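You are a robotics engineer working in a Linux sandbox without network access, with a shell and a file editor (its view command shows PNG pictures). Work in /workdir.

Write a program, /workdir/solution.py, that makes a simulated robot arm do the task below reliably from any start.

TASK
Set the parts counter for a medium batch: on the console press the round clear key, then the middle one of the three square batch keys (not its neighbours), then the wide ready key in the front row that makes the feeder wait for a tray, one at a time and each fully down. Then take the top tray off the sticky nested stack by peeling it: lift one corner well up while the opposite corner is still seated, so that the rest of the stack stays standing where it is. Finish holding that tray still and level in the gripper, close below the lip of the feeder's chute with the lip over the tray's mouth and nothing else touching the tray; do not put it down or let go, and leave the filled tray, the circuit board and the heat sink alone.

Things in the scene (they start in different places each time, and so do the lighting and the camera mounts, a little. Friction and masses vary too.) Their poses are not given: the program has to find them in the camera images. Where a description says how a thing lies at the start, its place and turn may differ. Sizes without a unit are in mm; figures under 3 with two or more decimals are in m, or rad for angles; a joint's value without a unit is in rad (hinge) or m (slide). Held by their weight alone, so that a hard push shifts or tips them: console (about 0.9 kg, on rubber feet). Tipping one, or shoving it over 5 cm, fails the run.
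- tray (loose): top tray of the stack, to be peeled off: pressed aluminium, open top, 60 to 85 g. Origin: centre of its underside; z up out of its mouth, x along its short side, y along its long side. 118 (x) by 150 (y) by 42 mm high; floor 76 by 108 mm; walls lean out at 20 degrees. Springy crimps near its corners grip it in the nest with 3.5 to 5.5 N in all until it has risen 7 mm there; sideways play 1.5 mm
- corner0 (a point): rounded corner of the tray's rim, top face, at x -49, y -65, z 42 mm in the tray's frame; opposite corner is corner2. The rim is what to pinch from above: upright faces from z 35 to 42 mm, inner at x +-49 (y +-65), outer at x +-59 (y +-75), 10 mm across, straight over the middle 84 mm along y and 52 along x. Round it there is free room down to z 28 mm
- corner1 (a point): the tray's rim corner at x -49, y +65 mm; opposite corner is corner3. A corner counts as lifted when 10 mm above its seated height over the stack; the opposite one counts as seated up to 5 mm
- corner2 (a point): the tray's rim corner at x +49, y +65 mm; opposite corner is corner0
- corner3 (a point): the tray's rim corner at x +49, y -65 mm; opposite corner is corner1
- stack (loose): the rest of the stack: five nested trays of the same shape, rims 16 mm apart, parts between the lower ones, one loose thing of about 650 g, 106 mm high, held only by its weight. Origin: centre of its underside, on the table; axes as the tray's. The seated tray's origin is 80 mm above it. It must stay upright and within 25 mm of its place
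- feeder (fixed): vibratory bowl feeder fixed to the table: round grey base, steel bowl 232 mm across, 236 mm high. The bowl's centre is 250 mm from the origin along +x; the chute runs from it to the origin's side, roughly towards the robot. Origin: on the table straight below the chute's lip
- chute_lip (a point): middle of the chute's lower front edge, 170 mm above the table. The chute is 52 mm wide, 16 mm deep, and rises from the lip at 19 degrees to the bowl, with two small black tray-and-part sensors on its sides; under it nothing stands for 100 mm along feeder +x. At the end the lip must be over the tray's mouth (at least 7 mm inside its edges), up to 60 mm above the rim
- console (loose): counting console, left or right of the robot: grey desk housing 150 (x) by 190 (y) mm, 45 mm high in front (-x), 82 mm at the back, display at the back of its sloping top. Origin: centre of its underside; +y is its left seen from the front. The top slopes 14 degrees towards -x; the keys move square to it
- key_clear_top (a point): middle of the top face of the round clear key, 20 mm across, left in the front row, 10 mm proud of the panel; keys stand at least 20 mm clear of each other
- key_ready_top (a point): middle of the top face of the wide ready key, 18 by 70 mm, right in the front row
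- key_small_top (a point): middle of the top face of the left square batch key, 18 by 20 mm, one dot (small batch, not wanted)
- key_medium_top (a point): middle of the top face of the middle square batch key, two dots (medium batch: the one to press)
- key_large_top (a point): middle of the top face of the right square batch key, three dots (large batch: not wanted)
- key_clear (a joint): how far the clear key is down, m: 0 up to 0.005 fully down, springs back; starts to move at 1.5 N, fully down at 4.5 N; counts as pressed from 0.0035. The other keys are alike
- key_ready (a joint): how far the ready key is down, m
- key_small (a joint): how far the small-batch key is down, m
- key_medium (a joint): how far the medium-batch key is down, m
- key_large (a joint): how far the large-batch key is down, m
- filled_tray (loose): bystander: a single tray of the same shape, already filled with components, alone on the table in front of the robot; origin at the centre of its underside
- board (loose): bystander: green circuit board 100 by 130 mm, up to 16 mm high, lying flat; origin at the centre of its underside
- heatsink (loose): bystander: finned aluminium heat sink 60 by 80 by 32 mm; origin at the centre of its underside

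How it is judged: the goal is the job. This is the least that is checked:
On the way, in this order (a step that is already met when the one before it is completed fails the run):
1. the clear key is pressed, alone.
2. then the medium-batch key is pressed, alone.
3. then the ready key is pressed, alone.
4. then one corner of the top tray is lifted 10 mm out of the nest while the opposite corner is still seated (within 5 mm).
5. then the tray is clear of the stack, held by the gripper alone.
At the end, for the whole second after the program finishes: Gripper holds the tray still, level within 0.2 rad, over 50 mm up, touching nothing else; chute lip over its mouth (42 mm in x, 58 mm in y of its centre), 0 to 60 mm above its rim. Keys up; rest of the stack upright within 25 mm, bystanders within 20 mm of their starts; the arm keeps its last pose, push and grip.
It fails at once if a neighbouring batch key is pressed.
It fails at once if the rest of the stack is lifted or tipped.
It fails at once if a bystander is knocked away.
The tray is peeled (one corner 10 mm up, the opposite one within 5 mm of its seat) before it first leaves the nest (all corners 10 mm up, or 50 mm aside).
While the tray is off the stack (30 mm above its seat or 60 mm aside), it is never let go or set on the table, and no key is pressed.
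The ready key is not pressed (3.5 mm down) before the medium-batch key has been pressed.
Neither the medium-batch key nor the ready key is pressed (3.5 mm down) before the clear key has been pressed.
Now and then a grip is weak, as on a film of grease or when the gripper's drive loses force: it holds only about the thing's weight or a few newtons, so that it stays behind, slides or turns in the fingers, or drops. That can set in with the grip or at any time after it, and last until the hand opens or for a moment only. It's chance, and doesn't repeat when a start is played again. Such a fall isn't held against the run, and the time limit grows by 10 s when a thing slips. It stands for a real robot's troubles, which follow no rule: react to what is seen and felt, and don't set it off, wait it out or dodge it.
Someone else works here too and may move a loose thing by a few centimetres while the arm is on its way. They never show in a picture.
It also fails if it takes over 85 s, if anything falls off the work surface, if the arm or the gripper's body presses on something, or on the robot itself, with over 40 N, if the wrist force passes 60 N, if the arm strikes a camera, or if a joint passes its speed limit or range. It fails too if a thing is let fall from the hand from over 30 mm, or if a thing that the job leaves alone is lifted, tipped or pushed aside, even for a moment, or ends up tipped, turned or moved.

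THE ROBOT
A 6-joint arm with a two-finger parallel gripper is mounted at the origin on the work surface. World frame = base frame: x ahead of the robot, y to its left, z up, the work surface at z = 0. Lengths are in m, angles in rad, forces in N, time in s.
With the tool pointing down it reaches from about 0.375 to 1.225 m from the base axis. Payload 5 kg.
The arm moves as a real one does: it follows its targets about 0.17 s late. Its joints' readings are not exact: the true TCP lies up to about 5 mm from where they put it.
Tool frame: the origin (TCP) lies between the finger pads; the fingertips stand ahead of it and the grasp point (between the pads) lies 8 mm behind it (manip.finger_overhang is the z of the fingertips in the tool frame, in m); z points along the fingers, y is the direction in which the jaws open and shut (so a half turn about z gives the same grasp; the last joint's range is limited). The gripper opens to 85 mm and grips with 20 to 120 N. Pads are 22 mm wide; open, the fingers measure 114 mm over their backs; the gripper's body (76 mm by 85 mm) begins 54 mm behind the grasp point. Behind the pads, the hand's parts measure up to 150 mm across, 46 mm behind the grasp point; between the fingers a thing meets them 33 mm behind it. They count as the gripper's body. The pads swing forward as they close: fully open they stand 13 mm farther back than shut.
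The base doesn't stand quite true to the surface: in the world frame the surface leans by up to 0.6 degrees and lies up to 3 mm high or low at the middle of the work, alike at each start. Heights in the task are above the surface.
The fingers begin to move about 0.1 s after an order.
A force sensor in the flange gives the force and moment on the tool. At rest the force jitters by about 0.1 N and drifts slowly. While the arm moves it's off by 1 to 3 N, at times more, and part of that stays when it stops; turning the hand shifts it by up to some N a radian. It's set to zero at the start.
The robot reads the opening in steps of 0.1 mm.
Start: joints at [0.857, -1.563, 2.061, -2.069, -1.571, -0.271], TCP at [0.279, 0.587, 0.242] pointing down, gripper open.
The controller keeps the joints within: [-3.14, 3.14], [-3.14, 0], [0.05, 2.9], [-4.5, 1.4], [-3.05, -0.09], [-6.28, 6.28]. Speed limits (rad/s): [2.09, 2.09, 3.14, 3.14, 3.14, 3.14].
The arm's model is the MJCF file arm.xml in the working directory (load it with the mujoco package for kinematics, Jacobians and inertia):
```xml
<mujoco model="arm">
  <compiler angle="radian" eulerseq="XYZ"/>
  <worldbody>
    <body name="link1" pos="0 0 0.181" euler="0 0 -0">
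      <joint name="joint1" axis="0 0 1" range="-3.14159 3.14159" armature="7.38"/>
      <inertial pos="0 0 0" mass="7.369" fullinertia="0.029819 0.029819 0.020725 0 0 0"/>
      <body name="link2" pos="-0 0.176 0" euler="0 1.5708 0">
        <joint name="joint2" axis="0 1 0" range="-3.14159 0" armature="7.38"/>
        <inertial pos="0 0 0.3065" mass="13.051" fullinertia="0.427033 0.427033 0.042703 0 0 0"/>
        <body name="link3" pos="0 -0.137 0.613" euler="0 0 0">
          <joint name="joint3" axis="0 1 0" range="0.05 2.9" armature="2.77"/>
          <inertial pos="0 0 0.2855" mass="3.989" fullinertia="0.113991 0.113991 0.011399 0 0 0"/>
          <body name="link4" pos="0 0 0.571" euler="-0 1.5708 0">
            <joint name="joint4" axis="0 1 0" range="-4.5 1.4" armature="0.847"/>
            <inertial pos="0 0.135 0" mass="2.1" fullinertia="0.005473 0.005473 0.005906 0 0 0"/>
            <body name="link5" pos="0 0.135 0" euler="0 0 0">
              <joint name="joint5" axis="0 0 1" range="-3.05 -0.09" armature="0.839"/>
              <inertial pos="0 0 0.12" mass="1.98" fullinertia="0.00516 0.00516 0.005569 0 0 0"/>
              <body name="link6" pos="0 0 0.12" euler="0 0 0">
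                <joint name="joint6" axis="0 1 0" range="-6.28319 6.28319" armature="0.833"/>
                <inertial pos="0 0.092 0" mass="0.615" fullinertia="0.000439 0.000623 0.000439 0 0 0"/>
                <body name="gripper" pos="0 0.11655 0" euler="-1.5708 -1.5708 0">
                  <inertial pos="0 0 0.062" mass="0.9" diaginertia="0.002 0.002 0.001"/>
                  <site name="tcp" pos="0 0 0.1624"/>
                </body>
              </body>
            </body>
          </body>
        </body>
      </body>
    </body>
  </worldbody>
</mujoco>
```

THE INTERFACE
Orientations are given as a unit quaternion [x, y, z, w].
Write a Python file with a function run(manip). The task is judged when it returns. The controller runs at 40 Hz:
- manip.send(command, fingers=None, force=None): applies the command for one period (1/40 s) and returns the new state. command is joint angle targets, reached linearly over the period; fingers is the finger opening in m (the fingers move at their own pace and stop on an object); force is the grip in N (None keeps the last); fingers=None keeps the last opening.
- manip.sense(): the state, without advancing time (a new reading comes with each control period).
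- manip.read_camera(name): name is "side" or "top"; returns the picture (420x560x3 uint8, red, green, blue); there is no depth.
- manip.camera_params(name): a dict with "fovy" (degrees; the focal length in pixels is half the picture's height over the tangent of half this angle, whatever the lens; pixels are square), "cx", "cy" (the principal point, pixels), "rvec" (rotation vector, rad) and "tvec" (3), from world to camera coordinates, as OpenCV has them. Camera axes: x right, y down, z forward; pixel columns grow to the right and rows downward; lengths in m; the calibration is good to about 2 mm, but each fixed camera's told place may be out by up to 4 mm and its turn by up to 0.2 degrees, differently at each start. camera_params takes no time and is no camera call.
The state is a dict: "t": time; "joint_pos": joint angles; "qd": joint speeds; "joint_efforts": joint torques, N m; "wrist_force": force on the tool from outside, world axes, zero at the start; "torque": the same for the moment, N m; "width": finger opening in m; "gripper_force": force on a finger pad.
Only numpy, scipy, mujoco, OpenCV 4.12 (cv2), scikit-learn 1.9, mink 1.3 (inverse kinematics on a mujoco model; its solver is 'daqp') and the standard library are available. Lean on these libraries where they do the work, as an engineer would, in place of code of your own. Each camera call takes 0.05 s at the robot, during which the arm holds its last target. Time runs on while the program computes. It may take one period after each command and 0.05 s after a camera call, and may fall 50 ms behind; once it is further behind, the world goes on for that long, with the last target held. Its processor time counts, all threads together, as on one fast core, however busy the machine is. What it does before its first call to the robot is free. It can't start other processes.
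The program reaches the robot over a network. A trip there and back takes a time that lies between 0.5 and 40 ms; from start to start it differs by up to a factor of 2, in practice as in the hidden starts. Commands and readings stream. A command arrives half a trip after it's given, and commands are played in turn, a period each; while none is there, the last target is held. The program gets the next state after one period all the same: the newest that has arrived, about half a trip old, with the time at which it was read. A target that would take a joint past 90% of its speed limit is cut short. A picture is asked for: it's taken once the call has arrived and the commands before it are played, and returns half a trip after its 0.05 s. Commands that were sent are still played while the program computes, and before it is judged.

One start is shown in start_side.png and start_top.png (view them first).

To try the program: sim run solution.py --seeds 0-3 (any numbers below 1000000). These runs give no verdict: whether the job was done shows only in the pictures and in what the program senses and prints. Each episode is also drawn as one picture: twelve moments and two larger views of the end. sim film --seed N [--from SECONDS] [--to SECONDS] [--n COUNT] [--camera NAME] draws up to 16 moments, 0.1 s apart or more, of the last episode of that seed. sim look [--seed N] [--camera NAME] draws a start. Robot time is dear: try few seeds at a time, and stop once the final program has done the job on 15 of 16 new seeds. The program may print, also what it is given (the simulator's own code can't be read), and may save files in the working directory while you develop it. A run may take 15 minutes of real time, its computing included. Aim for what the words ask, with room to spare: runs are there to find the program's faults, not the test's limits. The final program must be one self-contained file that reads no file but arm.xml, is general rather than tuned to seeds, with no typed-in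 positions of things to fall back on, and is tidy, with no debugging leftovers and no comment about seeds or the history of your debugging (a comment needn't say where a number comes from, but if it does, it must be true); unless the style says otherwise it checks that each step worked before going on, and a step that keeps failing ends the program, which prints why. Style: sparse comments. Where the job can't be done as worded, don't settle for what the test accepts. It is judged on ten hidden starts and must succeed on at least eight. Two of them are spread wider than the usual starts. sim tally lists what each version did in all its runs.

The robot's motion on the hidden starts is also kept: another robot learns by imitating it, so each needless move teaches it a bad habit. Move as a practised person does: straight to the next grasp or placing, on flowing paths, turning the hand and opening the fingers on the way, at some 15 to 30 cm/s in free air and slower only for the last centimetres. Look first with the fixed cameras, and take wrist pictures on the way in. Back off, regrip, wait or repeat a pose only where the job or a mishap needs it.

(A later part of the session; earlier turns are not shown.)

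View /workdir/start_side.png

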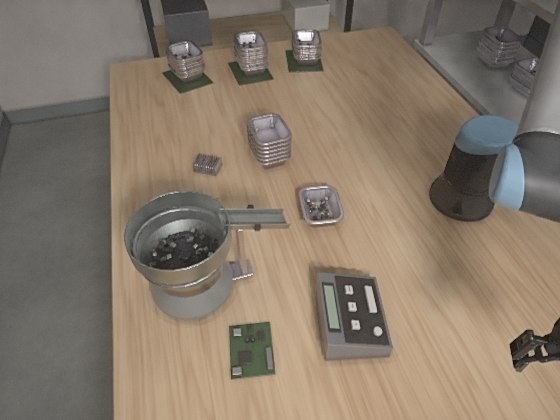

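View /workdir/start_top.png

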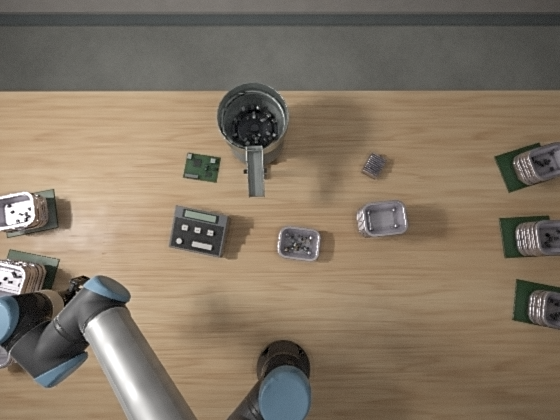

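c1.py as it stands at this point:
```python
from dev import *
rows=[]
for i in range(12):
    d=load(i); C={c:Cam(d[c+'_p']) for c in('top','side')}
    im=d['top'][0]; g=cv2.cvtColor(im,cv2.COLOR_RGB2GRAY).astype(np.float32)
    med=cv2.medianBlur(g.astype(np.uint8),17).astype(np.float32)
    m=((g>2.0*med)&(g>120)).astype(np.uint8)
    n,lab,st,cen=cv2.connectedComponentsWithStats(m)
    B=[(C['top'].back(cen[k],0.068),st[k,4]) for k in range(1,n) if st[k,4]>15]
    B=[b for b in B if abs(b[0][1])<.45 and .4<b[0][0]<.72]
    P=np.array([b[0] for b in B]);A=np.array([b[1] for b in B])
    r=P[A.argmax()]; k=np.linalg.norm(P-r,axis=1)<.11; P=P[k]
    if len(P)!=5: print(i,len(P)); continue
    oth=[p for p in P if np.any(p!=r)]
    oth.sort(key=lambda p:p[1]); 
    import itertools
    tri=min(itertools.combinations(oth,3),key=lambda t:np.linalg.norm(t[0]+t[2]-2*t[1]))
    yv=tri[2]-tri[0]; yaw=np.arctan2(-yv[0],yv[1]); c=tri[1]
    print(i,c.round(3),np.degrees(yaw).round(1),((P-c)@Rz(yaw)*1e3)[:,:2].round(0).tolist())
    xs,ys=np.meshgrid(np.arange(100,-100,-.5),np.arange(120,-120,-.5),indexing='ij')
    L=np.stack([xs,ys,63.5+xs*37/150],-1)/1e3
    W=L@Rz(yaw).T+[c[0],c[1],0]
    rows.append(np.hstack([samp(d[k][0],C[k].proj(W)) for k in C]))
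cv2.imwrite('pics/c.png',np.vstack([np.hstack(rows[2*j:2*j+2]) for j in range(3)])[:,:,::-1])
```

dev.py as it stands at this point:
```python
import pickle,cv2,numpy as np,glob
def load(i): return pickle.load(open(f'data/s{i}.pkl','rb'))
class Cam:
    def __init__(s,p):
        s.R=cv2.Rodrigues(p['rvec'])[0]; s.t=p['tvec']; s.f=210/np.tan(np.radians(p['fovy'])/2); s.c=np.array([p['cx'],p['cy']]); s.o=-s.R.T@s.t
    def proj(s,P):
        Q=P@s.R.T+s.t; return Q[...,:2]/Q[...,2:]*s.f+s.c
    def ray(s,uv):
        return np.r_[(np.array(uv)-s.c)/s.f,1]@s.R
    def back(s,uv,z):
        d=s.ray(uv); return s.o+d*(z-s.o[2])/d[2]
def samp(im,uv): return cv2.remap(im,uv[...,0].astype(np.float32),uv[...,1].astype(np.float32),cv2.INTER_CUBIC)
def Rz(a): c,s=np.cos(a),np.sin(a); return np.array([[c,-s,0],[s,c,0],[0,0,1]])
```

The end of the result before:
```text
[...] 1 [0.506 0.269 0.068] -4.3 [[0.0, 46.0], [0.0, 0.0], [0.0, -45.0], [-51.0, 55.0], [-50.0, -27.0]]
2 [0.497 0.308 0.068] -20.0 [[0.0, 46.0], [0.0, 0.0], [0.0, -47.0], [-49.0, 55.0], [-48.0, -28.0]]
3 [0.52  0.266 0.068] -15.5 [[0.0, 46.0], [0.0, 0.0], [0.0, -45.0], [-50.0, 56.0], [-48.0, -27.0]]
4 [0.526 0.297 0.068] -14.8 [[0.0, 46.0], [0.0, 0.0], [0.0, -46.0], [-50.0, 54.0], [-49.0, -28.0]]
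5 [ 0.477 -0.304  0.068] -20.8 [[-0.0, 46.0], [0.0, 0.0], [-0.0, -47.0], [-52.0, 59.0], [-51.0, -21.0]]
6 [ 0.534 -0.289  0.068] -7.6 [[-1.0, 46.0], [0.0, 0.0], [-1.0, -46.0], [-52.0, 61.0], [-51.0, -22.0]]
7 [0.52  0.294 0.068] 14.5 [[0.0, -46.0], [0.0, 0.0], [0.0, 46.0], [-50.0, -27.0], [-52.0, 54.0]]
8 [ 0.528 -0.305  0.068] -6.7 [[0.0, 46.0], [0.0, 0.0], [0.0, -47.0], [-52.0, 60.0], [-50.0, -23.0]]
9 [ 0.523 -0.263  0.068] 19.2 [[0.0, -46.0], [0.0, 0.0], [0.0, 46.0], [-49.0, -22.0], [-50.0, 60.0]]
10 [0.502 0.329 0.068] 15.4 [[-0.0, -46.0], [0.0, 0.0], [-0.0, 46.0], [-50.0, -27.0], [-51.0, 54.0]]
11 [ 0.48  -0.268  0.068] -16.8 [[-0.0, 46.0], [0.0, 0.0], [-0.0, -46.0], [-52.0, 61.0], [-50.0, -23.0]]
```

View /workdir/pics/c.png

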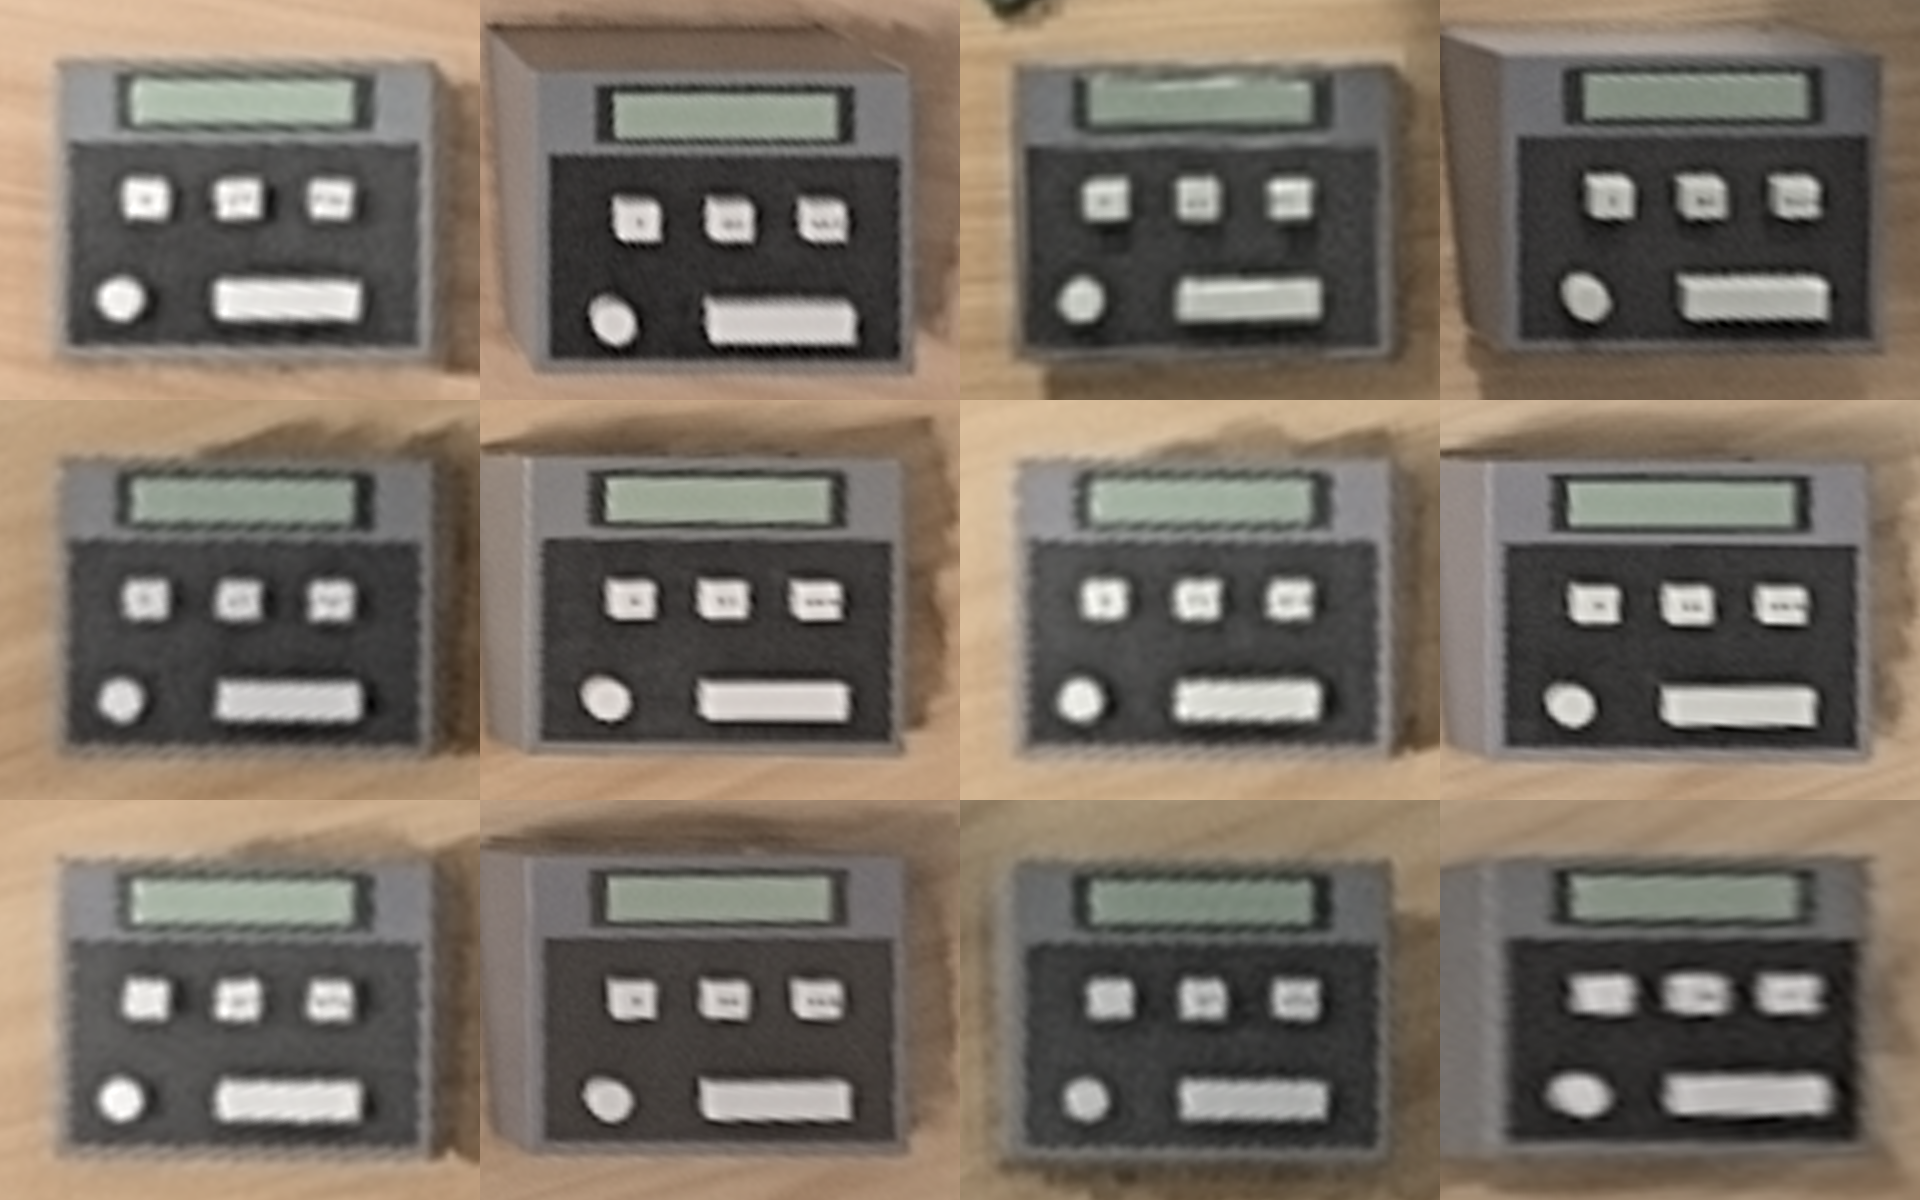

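```bash
cd /workdir; cat > t1.py <<'E'
from dev import *
def feats(im):
    f=im.astype(np.float32)+4; s=f.sum(2); w=(f[...,0]-f[...,2])/s
    wood=np.median(w[140:330,120:440])
    return np.log(s), np.clip(1-w/wood,-.2,1.2)
def sdf(x,y,hx,hy,r):
    a,b=np.abs(x)-hx+r,np.abs(y)-hy+r
    return np.hypot(np.maximum(a,0),np.maximum(b,0))+np.minimum(np.maximum(a,b),0)-r
rows=[]
for i in range(12):
    d=load(i); C={c:Cam(d[c+'_p']) for c in('top','side')}
    xs,ys=np.meshgrid(np.arange(.3,.9,.004),np.arange(-.6,.6,.004),indexing='ij')
    P=np.stack([xs,ys,xs*0+.122],-1)
    F={c:feats(d[c][0]) for c in C}
    G=sum(samp(F[c][1],C[c].proj(P))*w for c,w in(('top',1),('side',.6))); L=sum(samp(F[c][0],C[c].proj(P)) for c in C)
    best=(-9,)
    kx,ky=np.meshgrid(np.arange(-25,26)*4.,np.arange(-25,26)*4.,indexing='ij')
    for a in np.radians(np.arange(-90,90,5)):
        s=sdf(kx*np.cos(a)+ky*np.sin(a),-kx*np.sin(a)+ky*np.cos(a),59,75,30)
        b=lambda lo,hi:((s>lo)&(s<hi))/((s>lo)&(s<hi)).sum()
        r=cv2.filter2D(G,-1,b(-10,0)-b(2,12))+cv2.filter2D(L,-1,b(-9,-1)-b(-18,-10))
        k=np.unravel_index(r.argmax(),r.shape)
        if r[k]>best[0]: best=(r[k],xs[k],ys[k],a)
    print(i,np.round(best,3))
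    xs,ys=np.meshgrid(np.arange(100,-100,-1.),np.arange(105,-105,-1.),indexing='ij')
    W=np.stack([xs,ys,xs*0+122],-1)/1e3@Rz(best[3]).T+[best[1],best[2],0]
    rows.append(np.hstack([np.hstack([samp(d[k][0],C[k].proj(W)),np.repeat(np.clip(samp(F[k][1],C[k].proj(W))*180+36,0,255).astype(np.uint8)[...,None],3,2)]) for k in C]))
cv2.imwrite('pics/c.png',np.vstack([np.hstack(rows[2*j:2*j+2]) for j in range(6)])[:,:,::-1])
E
python t1.py
```

View /workdir/pics/c.png

```text
0 [2.144 0.572 0.588 1.309]
1 [2.188 0.652 0.588 1.309]
2 [2.106 0.628 0.588 1.309]
3 [2.167 0.54  0.588 1.309]
4 [2.117 0.576 0.588 1.309]
5 [2.214 0.576 0.588 1.309]
6 [2.221 0.516 0.588 1.309]
7 [2.189 0.64  0.588 1.309]
8 [2.194 0.612 0.588 1.309]
9 [2.106 0.656 0.588 1.309]
10 [2.145 0.632 0.588 1.309]
11 [2.14  0.664 0.588 1.309]
```

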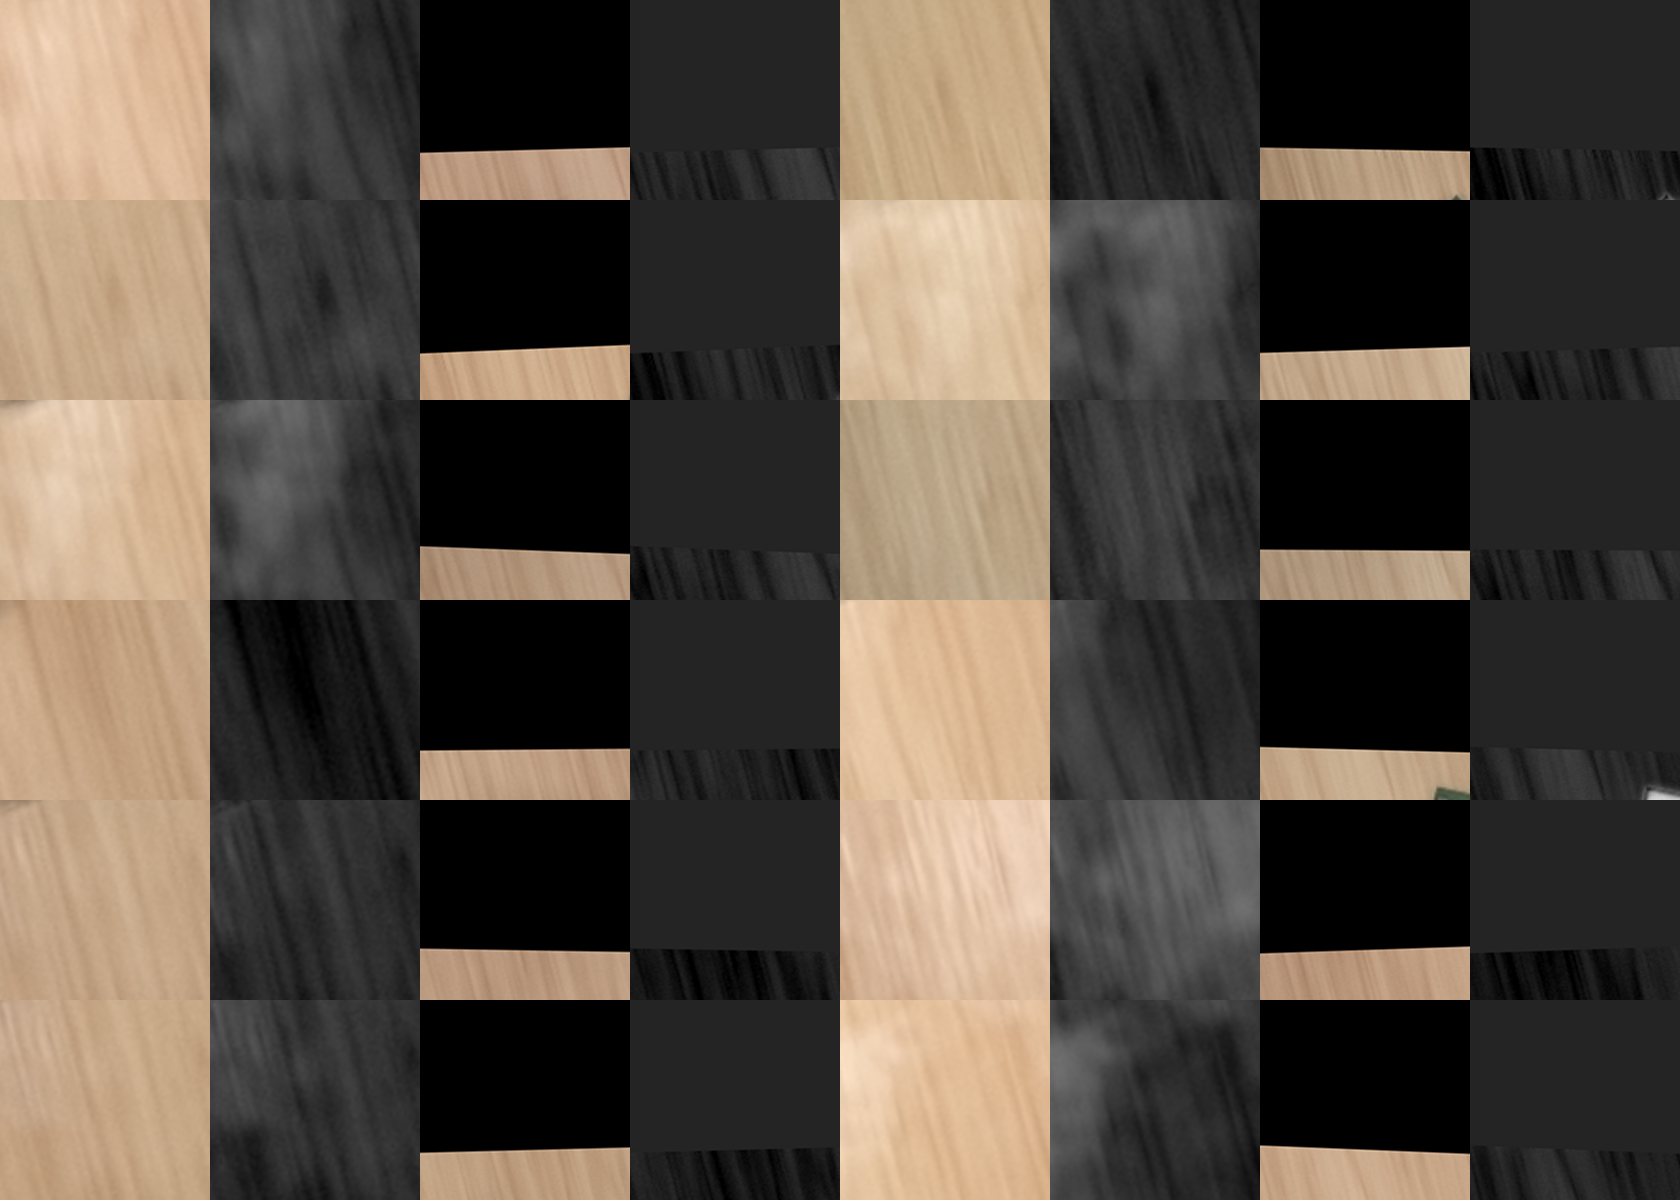

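```bash
cd /workdir; sed -i 's/cv2.INTER_CUBIC)$/cv2.INTER_CUBIC,borderMode=cv2.BORDER_REPLICATE)/' dev.py; sed -i 's/np.arange(-.6,.6,.004)/np.arange(-.55,.55,.004)/' t1.py; python t1.py
```

View /workdir/pics/c.png

```text
0 [0.94  0.512 0.338 0.175]
1 [ 1.249  0.556 -0.266  0.436]
2 [ 1.092  0.844  0.022 -1.571]
3 [ 1.21   0.524 -0.222  0.175]
4 [ 0.948  0.52  -0.354  0.175]
5 [ 1.426  0.46   0.262 -0.436]
6 [1.129 0.5   0.282 0.611]
7 [ 1.044  0.896  0.062 -0.175]
8 [1.348 0.468 0.346 0.   ]
9 [ 1.215  0.548  0.222 -0.873]
10 [ 0.875  0.444 -0.406 -0.524]
11 [1.185 0.568 0.234 0.175]
```

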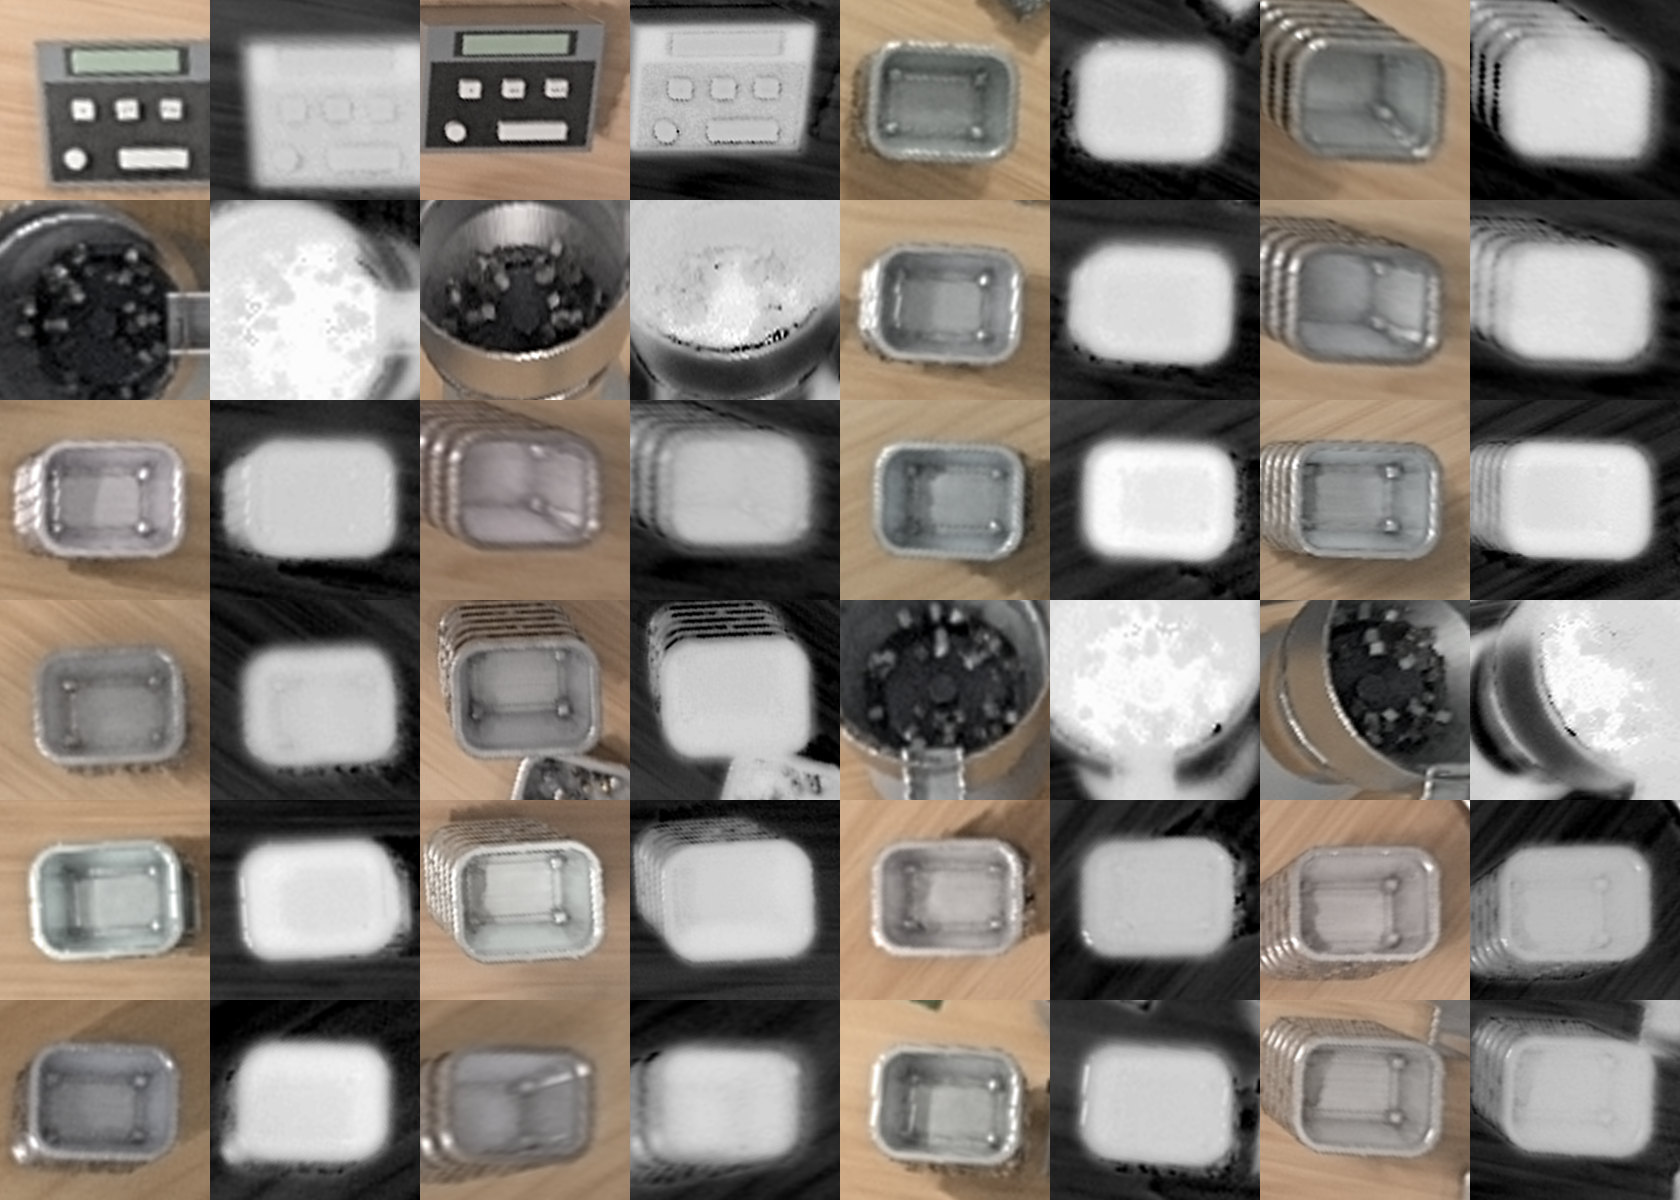

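```bash
cd /workdir; cat > p1.py <<'E'
"""Set the parts counter, peel the top tray off the stack and hold it under the feeder's chute."""
import cv2
import mujoco
import numpy as np
from scipy.interpolate import BSpline
from scipy.spatial.transform import Rotation

cv2.setNumThreads(1)

DT = 1 / 40
CAMERAS = ("top", "side")
UP = np.array([0.0, 0.0, 1.0])

# Shapes, each in its thing's own frame.
RIM_HALF = np.array([0.054, 0.070])
RIM_Z = 0.042
SEAT_Z = 0.080
STACK_Z = 0.106
LIP_Z = 0.170
CHUTE_RISE = np.tan(np.radians(19))
BOWL_X, BOWL_R, BOWL_Z = 0.250, 0.116, 0.236
PANEL_TILT = np.radians(14)
PANEL_NORMAL = np.array([-np.sin(PANEL_TILT), 0.0, np.cos(PANEL_TILT)])
KEY_PROUD, KEY_TRAVEL = 0.010, 0.005
KEYS = {  # x, y of the foot, half length, half width, corner radius
    "clear": (-0.0435, 0.058, 0.010, 0.010, 0.010),
    "ready": (-0.0435, -0.025, 0.009, 0.035, 0.002),
    "small": (0.006, 0.046, 0.009, 0.010, 0.002),
    "medium": (0.006, 0.0, 0.009, 0.010, 0.002),
    "large": (0.006, -0.046, 0.009, 0.010, 0.002),
}
SURFACE = np.array([0.0, 0.0, 0.0])


class Failure(Exception):
    pass


def turn(vector):
    return Rotation.from_rotvec(vector).as_matrix()


def frame(position, rotation=np.eye(3)):
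    pose = np.eye(4)
    pose[:3, :3], pose[:3, 3] = rotation, position
    return pose


def apply(pose, points):
    return points @ pose[:3, :3].T + pose[:3, 3]


def wrap(angle, period=2 * np.pi):
    return (angle + period / 2) % period - period / 2


def yaw_of(pose):
    return np.arctan2(pose[1, 0], pose[0, 0])


def standing(places, height=0.0):
    """Poses of a thing upright at (x, y, yaw), `height` above the surface."""
    x, y, yaw = np.moveaxis(np.asarray(places, float), -1, 0)
    poses = np.zeros(x.shape + (4, 4))
    poses[..., 0, 0] = poses[..., 1, 1] = np.cos(yaw)
    poses[..., 1, 0], poses[..., 0, 1] = np.sin(yaw), -np.sin(yaw)
    poses[..., 2, 2] = poses[..., 3, 3] = 1
    poses[..., 0, 3], poses[..., 1, 3] = x, y
    poses[..., 2, 3] = height + SURFACE[0] + SURFACE[1] * x + SURFACE[2] * y
    return poses


def grid(*axes):
    return np.stack(np.meshgrid(*axes, indexing="ij"), -1).reshape(-1, len(axes))


# ---------------------------------------------------------------- vision

BRIGHT, GREY = 0, 1


def outline(half_x, half_y, radius, step):
    """Evenly spaced points and outward normals of a rounded rectangle at z = 0."""
    angle = np.radians(np.add.outer([0, 90, 180, 270], np.linspace(0, 90, 16))).ravel()
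    corner = np.repeat([[1, 1], [-1, 1], [-1, -1], [1, -1]], 16, 0) * [half_x - radius, half_y - radius]
    normal = np.c_[np.cos(angle), np.sin(angle), 0 * angle]
    dense = np.c_[np.c_[corner, 0 * angle] + radius * normal, normal]
    dense = np.r_[dense, dense[:1]]
    along = np.r_[0, np.cumsum(np.linalg.norm(np.diff(dense[:, :3], axis=0), axis=1))]
    at = np.linspace(0, along[-1], 2 * max(2, round(along[-1] / step / 2)), endpoint=False)
    even = np.stack([np.interp(at, along, column) for column in dense.T], 1)
    return even[:, :3], even[:, 3:]


class Probes:
    """A thing's look, as pairs of its points: the first should be brighter, or greyer, than the second."""

    def __init__(self, *groups):
        self.points = np.concatenate([np.stack(np.broadcast_arrays(a, b)) for a, b, _, _ in groups], 1)
        counts = [max(len(a), len(b)) for a, b, _, _ in groups]
        self.channel = np.repeat([g[2] for g in groups], counts)
        self.contrast = np.repeat([g[3] for g in groups], counts).astype(np.float32)


def on_panel(points, proud=0.0):
    return points + np.outer(0.0635 + points[:, 0] * np.tan(PANEL_TILT), UP) + proud * PANEL_NORMAL


def console_probes(gap, step):
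    groups = []
    patches = [(*key, 1, 0.7 * KEY_PROUD) for key in KEYS.values()]
    patches += [(0.0535, 0.0, 0.012, 0.056, 0.001, 1, 0.0), (-0.0175, 0.0, 0.051, 0.088, 0.001, -1, 0.0)]
    for x, y, half_x, half_y, radius, sign, proud in patches:
        edge, out = outline(half_x, half_y, radius, step if proud else 2 * step)
        edge = edge + [x, y, 0]
        groups.append((on_panel(edge - sign * gap * out, proud), on_panel(edge + sign * gap * out, proud), BRIGHT, 1.0))
    return Probes(*groups)


def tray_probes(gap, step, eye=None):
    """With `eye`, in the tray's frame, the outline leaves out where the stack shows below the rim."""
    rim, out = outline(*RIM_HALF, 0.028, step)
    rim = rim + RIM_Z * UP
    free = np.ones(len(rim), bool) if eye is None else np.sum((eye - rim) * out, 1) < 0.05 * eye[2]
    edge = rim + 0.005 * out - 0.002 * UP
    return Probes((rim, rim - (0.004 + gap) * out, BRIGHT, 0.3),
                  ((edge - gap * out)[free], (edge + gap * out)[free], GREY, 0.7))


def bowl_probes(gap, step):
    rim, out = outline(BOWL_R, BOWL_R, BOWL_R, step)
    rim = rim + BOWL_Z * UP
    return Probes((rim - gap * out, rim + gap * out, GREY, 0.7), (rim, rim - gap * out, BRIGHT, 0.5))


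def feeder_probes(gap, step):
    """Bowl and chute, about the bowl's axis."""
    bowl = bowl_probes(gap, 4 * step)
    x, y = np.arange(0.004, 0.09, step), np.arange(-0.02, 0.021, step / 2)
    edge = np.r_[np.c_[x, 0 * x + 0.026], np.c_[x, 0 * x - 0.026], np.c_[0 * y, y]]
    out = np.repeat([[0, 1, 0], [0, -1, 0], [-1, 0, -CHUTE_RISE]], [len(x), len(x), len(y)], 0)
    height = LIP_Z + edge[:, 0] * CHUTE_RISE + np.where(edge[:, 0] > 0, 0.012, 0.002)
    edge = np.c_[edge, height] - [BOWL_X, 0, 0]
    return Probes((edge - gap * out, edge + gap * out, GREY, 0.7),
                  *[(*bowl.points[:, bowl.channel == c], c, 0.6) for c in (BRIGHT, GREY)])


class View:
    """One picture, as log brightness and greyness (0 on the table's wood, 1 on metal and plastic)."""

    def __init__(self, picture, params, hidden_by=()):
        rotation = cv2.Rodrigues(np.asarray(params["rvec"], float))[0]
        self.focal = picture.shape[0] / 2 / np.tan(np.radians(params["fovy"]) / 2)
        lens = np.array([[self.focal, 0, params["cx"]], [0, self.focal, params["cy"]], [0, 0, 1]])
        self.matrix = lens @ np.c_[rotation, params["tvec"]]
        self.eye = -rotation.T @ params["tvec"]
        red, green, blue = cv2.split(cv2.GaussianBlur(picture.astype(np.float32), (3, 3), 0.55) + 4)
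        total = red + green + blue
        warmth = (red - blue) / total
        wood = np.percentile(warmth[::8, ::8], 75)
        seen = np.ones(total.shape, np.uint8)
        for centre, radius in hidden_by:
            u, v, depth = self.matrix @ np.r_[centre, 1]
            if depth > 0.1:
                cv2.circle(seen, (int(u / depth), int(v / depth)), int(self.focal * radius / depth) + 1, 0, -1)
        self.features = cv2.merge([cv2.log(total), np.clip(1 - warmth / wood, 0, 1), seen.astype(np.float32)])

    def sample(self, poses, points):
        matrices = (self.matrix @ poses).astype(np.float32)
        pixels = matrices[:, :, :3] @ points.T.astype(np.float32) + matrices[:, :, 3:]
        return cv2.remap(self.features, pixels[:, 0] / pixels[:, 2], pixels[:, 1] / pixels[:, 2], cv2.INTER_LINEAR)

    def votes(self, probes, poses):
        """Agreement (-1 to 1) and visibility (0 to 1) of each probe at each pose."""
        a, b = (self.sample(poses, points) for points in probes.points)
        step = np.where(probes.channel == BRIGHT, a[..., BRIGHT] - b[..., BRIGHT], a[..., GREY] - b[..., GREY])
        return np.tanh(step / probes.contrast), np.minimum(a[..., 2], b[..., 2])

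    def score(self, probes, poses):
        votes, seen = self.votes(probes, poses)
        return np.mean(votes * seen + 0.15 * (1 - seen), 1)

    def refine(self, probes, place, height):
        """Best (x, y, yaw) near `place`, its score and the share of the probes in sight."""
        seen = self.votes(probes, standing([place], height))[1][0] > 0.99
        if seen.mean() < 0.1:
            return place, 0.0, 0.0
        for step, reach in ((0.004, 2), (0.002, 1), (0.002, 1), (0.001, 1), (0.001, 1), (0.0005, 1), (0.0003, 1)):
            steps = np.arange(-reach, reach + 1) * step
            places = place + grid(steps, steps, 10 * steps)
            scores = self.votes(probes, standing(places, height))[0][:, seen].mean(1)
            place = places[scores.argmax()]
        return place, scores.max(), seen.mean()


class Thing:
    """Where something stands, as (x, y, yaw): by each camera, and by both together."""

    def __init__(self, name, model, height=0.0, least=0.25):
        self.name, self.height, self.least = name, height, least
        self.model, self.coarse = model, model(0.006, 0.018)

    @property
    def pose(self):
        return standing(self.place, self.height)

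    def fit(self, view, place):
        if self.model is tray_probes:
            fine = tray_probes(0.003, 0.004, apply(np.linalg.inv(standing(place, self.height)), view.eye))
        else:
            fine = self.model(0.003, 0.005)
        return view.refine(fine, place, self.height)

    def candidates(self, views, places, count):
        scores = sum(view.score(self.coarse, standing(places, self.height)) for view in views)
        for _ in range(count):
            best = places[scores.argmax()]
            scores[np.linalg.norm(places[:, :2] - best[:2], axis=1) < 0.03] = -9
            yield best

    def find(self, views, places, count=3):
        fits = max(([self.fit(view, place) for view in views] for place in self.candidates(views, places, count)),
                   key=lambda fits: sum(score for _, score, _ in fits))
        self.by_camera = np.array([place for place, _, _ in fits])
        self.scores = np.array([score for _, score, _ in fits])
        weights = np.array([[0.55, 0.75, 0.6], [0.45, 0.25, 0.4]]) * (self.scores[:, None] > self.least)
        if not weights.any():
            raise Failure(f"the {self.name} is not in the pictures")
        self.place = np.sum(weights * self.by_camera, 0) / weights.sum(0)
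        return self


def grey_spots(view, height, radius, step=0.008):
    """Places within the arm's reach where the picture is grey for `radius` all round."""
    spots = grid(np.arange(0.2, 1.15, step), np.arange(-0.62, 0.62, step), [0.0])
    disc = np.r_[[[0, 0, 0]], outline(radius, radius, radius, radius)[0]]
    for point in disc:
        spots = spots[view.sample(standing([[0, 0, 0]], height), spots + point)[0, :, GREY] > 0.5] if len(spots) < 32000 else spots
    return spots


def with_yaws(spots, yaws):
    return (spots[:, None] + np.outer(yaws, UP)).reshape(-1, 3)


def survey(views):
    top = views[0]
    origin = standing([[0, 0, 0]])
    spots = grey_spots(top, 0.065, 0.06)
    console = Thing("console", console_probes, least=0.35).find(views, with_yaws(spots[spots[:, 0] < 0.85], np.radians(np.arange(-60, 61, 8))))
    spots = grey_spots(top, SEAT_Z + RIM_Z, 0.04)
    tray = Thing("stack", tray_probes, SEAT_Z).find(views, with_yaws(spots[spots[:, 0] < 0.85], np.radians(np.arange(-90, 90, 12))))
    bowl = Thing("bowl", bowl_probes, least=0.15).find(views, grey_spots(top, BOWL_Z, 0.08))
    feeder = Thing("feeder", feeder_probes, least=0.15).find(views, with_yaws(bowl.place[None] * [1, 1, 0], np.radians(np.arange(-90, 90))), 1)
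    return console, tray, feeder
E
cat > pt.py <<'E'
import sys,time,glob,pickle,importlib
S=importlib.import_module(sys.argv[1]); globals().update(vars(S))
np.set_printoptions(precision=3,suppress=True,linewidth=200)
ims=[]
for f in sorted(glob.glob('data/s*.pkl'),key=lambda s:int(s[6:-4])):
    d=pickle.load(open(f,'rb')); t=time.process_time()
    views=[View(d[c][0],d[c+'_p']) for c in CAMERAS]
    T=survey(views)[:3]
    print(f[5:-4],'%.2fs'%(time.process_time()-t),*[f'| {x.place} d{((x.by_camera[1]-x.by_camera[0])*[1e3,1e3,57.3]).round(1)} {x.scores.round(2)}' for x in T])
    row=[]
    for k,c in enumerate(CAMERAS):
        im=cv2.resize(d[c][0][:,:,::-1],None,fx=2,fy=2,interpolation=cv2.INTER_CUBIC)
        for x in T:
            p=x.model(0.0,0.008).points[0]; q=np.c_[apply(standing(x.by_camera[k],x.height),p),np.ones(len(p))]@views[k].matrix.T
            for u,v in q[:,:2]/q[:,2:]: cv2.circle(im,(int(round(2*u+.5)),int(round(2*v+.5))),1,(0,0,255),-1)
        row.append(im[120:620,260:900] if k==0 else im[180:800,140:820][::1])
    row[0]=np.pad(row[0],((0,120),(0,0),(0,0))); ims.append(np.hstack(row))
cv2.imwrite('pics/c.png',np.vstack([ims[i] for i in (1,10,11)]))
E
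OPENBLAS_NUM_THREADS=1 python pt.py p1
```

View /workdir/pics/c.png

```text
s0 0.27s | [0.505 0.328 0.179] d[-5.7 -0.7  0. ] [0.52 0.67] | [0.515 0.338 0.194] d[-6.2  0.7 -0.9] [0.32 0.52] | [ 0.889 -0.112 -0.18 ] d[-5.2  1.7 -0.9] [0.27 0.27]
s1 1.04s | [ 0.502  0.267 -0.073] d[ 3.3 -6.7 -0.2] [0.5  0.62] | [ 0.514  0.28  -0.07 ] d[-7.   1.1 -2.1] [0.32 0.57] | [0.748 0.107 0.188] d[4.5 1.2 2.3] [0.36 0.3 ]
s2 0.22s | [ 0.493  0.309 -0.356] d[2.5 3.7 0. ] [0.54 0.64] | [ 0.848  0.022 -1.598] d[-4.  -4.3  8.5] [0.38 0.45] | [0.844 0.048 0.026] d[-1.8  5.  -1.3] [0.28 0.3 ]
s3 0.23s | [ 0.515  0.267 -0.274] d[-0.7  2.1 -0.2] [0.52 0.66] | [ 0.506  0.279 -0.308] d[18.5 14.3 -5.6] [0.42 0.48] | [0.91  0.063 0.027] d[ 0.7  2.5 -1.1] [0.26 0.28]
s4 0.24s | [ 0.522  0.298 -0.265] d[2.8 2.6 0.6] [0.47 0.58] | [ 0.523 -0.356  0.167] d[-2.8  4.2  0.3] [0.5  0.23] | [0.773 0.071 0.007] d[9.1 9.  0.6] [0.3  0.22]
s5 0.17s | [ 0.473 -0.303 -0.365] d[ 2.2 -2.3  0.1] [0.53 0.55] | [ 0.46   0.261 -0.47 ] d[0.  2.2 0.2] [0.56 0.39] | [0.93  0.01  0.017] d[2.5 2.8 1.7] [0.3 0.3]
s6 0.16s | [ 0.529 -0.287 -0.136] d[-0.3  1.  -0.1] [0.46 0.56] | [0.499 0.28  0.652] d[ 4.7  4.5 -0.4] [0.44 0.51] | [ 0.904 -0.008 -0.089] d[ 5.2 -2.3 -0.6] [0.25 0.28]
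s7 0.19s | [0.517 0.292 0.257] d[ 2.   1.7 -0.3] [0.5  0.56] | [0.525 0.305 0.252] d[ 3.2 -1.  -0.2] [0.32 0.51] | [ 0.906  0.061 -0.16 ] d[3.3 0.9 1. ] [0.24 0.32]
s8 0.25s | [ 0.521 -0.306 -0.105] d[-3.7 -6.5  0. ] [0.52 0.43] | [0.468 0.347 0.057] d[-1.8 -3.5 -0. ] [0.53 0.54] | [0.859 0.144 0.136] d[-4.3 -1.8 -0.5] [0.28 0.34]
s9 0.14s | [ 0.519 -0.264  0.332] d[-1.8  5.5  0.1] [0.51 0.34] | [ 0.548  0.222 -0.869] d[-3.   4.5  0.5] [0.5  0.45] | [0.91  0.022 0.07 ] d[-9.8 10.7  0.4] [0.26 0.24]
s10 0.48s | [0.496 0.328 0.268] d[-2.7  4.7  0.3] [0.46 0.52] | [0.506 0.34  0.253] d[-1.3  2.7  0. ] [0.31 0.45] | [ 0.804 -0.08  -0.174] d[ 1.  10.5  2.1] [0.33 0.26]
s11 0.41s | [ 0.478 -0.267 -0.298] d[ 6.2 -3.3  0.1] [0.49 0.43] | [0.568 0.234 0.123] d[ 7.3 -1.2 -0.7] [0.58 0.51] | [0.762 0.089 0.003] d[ 8.2 -2.2  3.3] [0.34 0.23]
```

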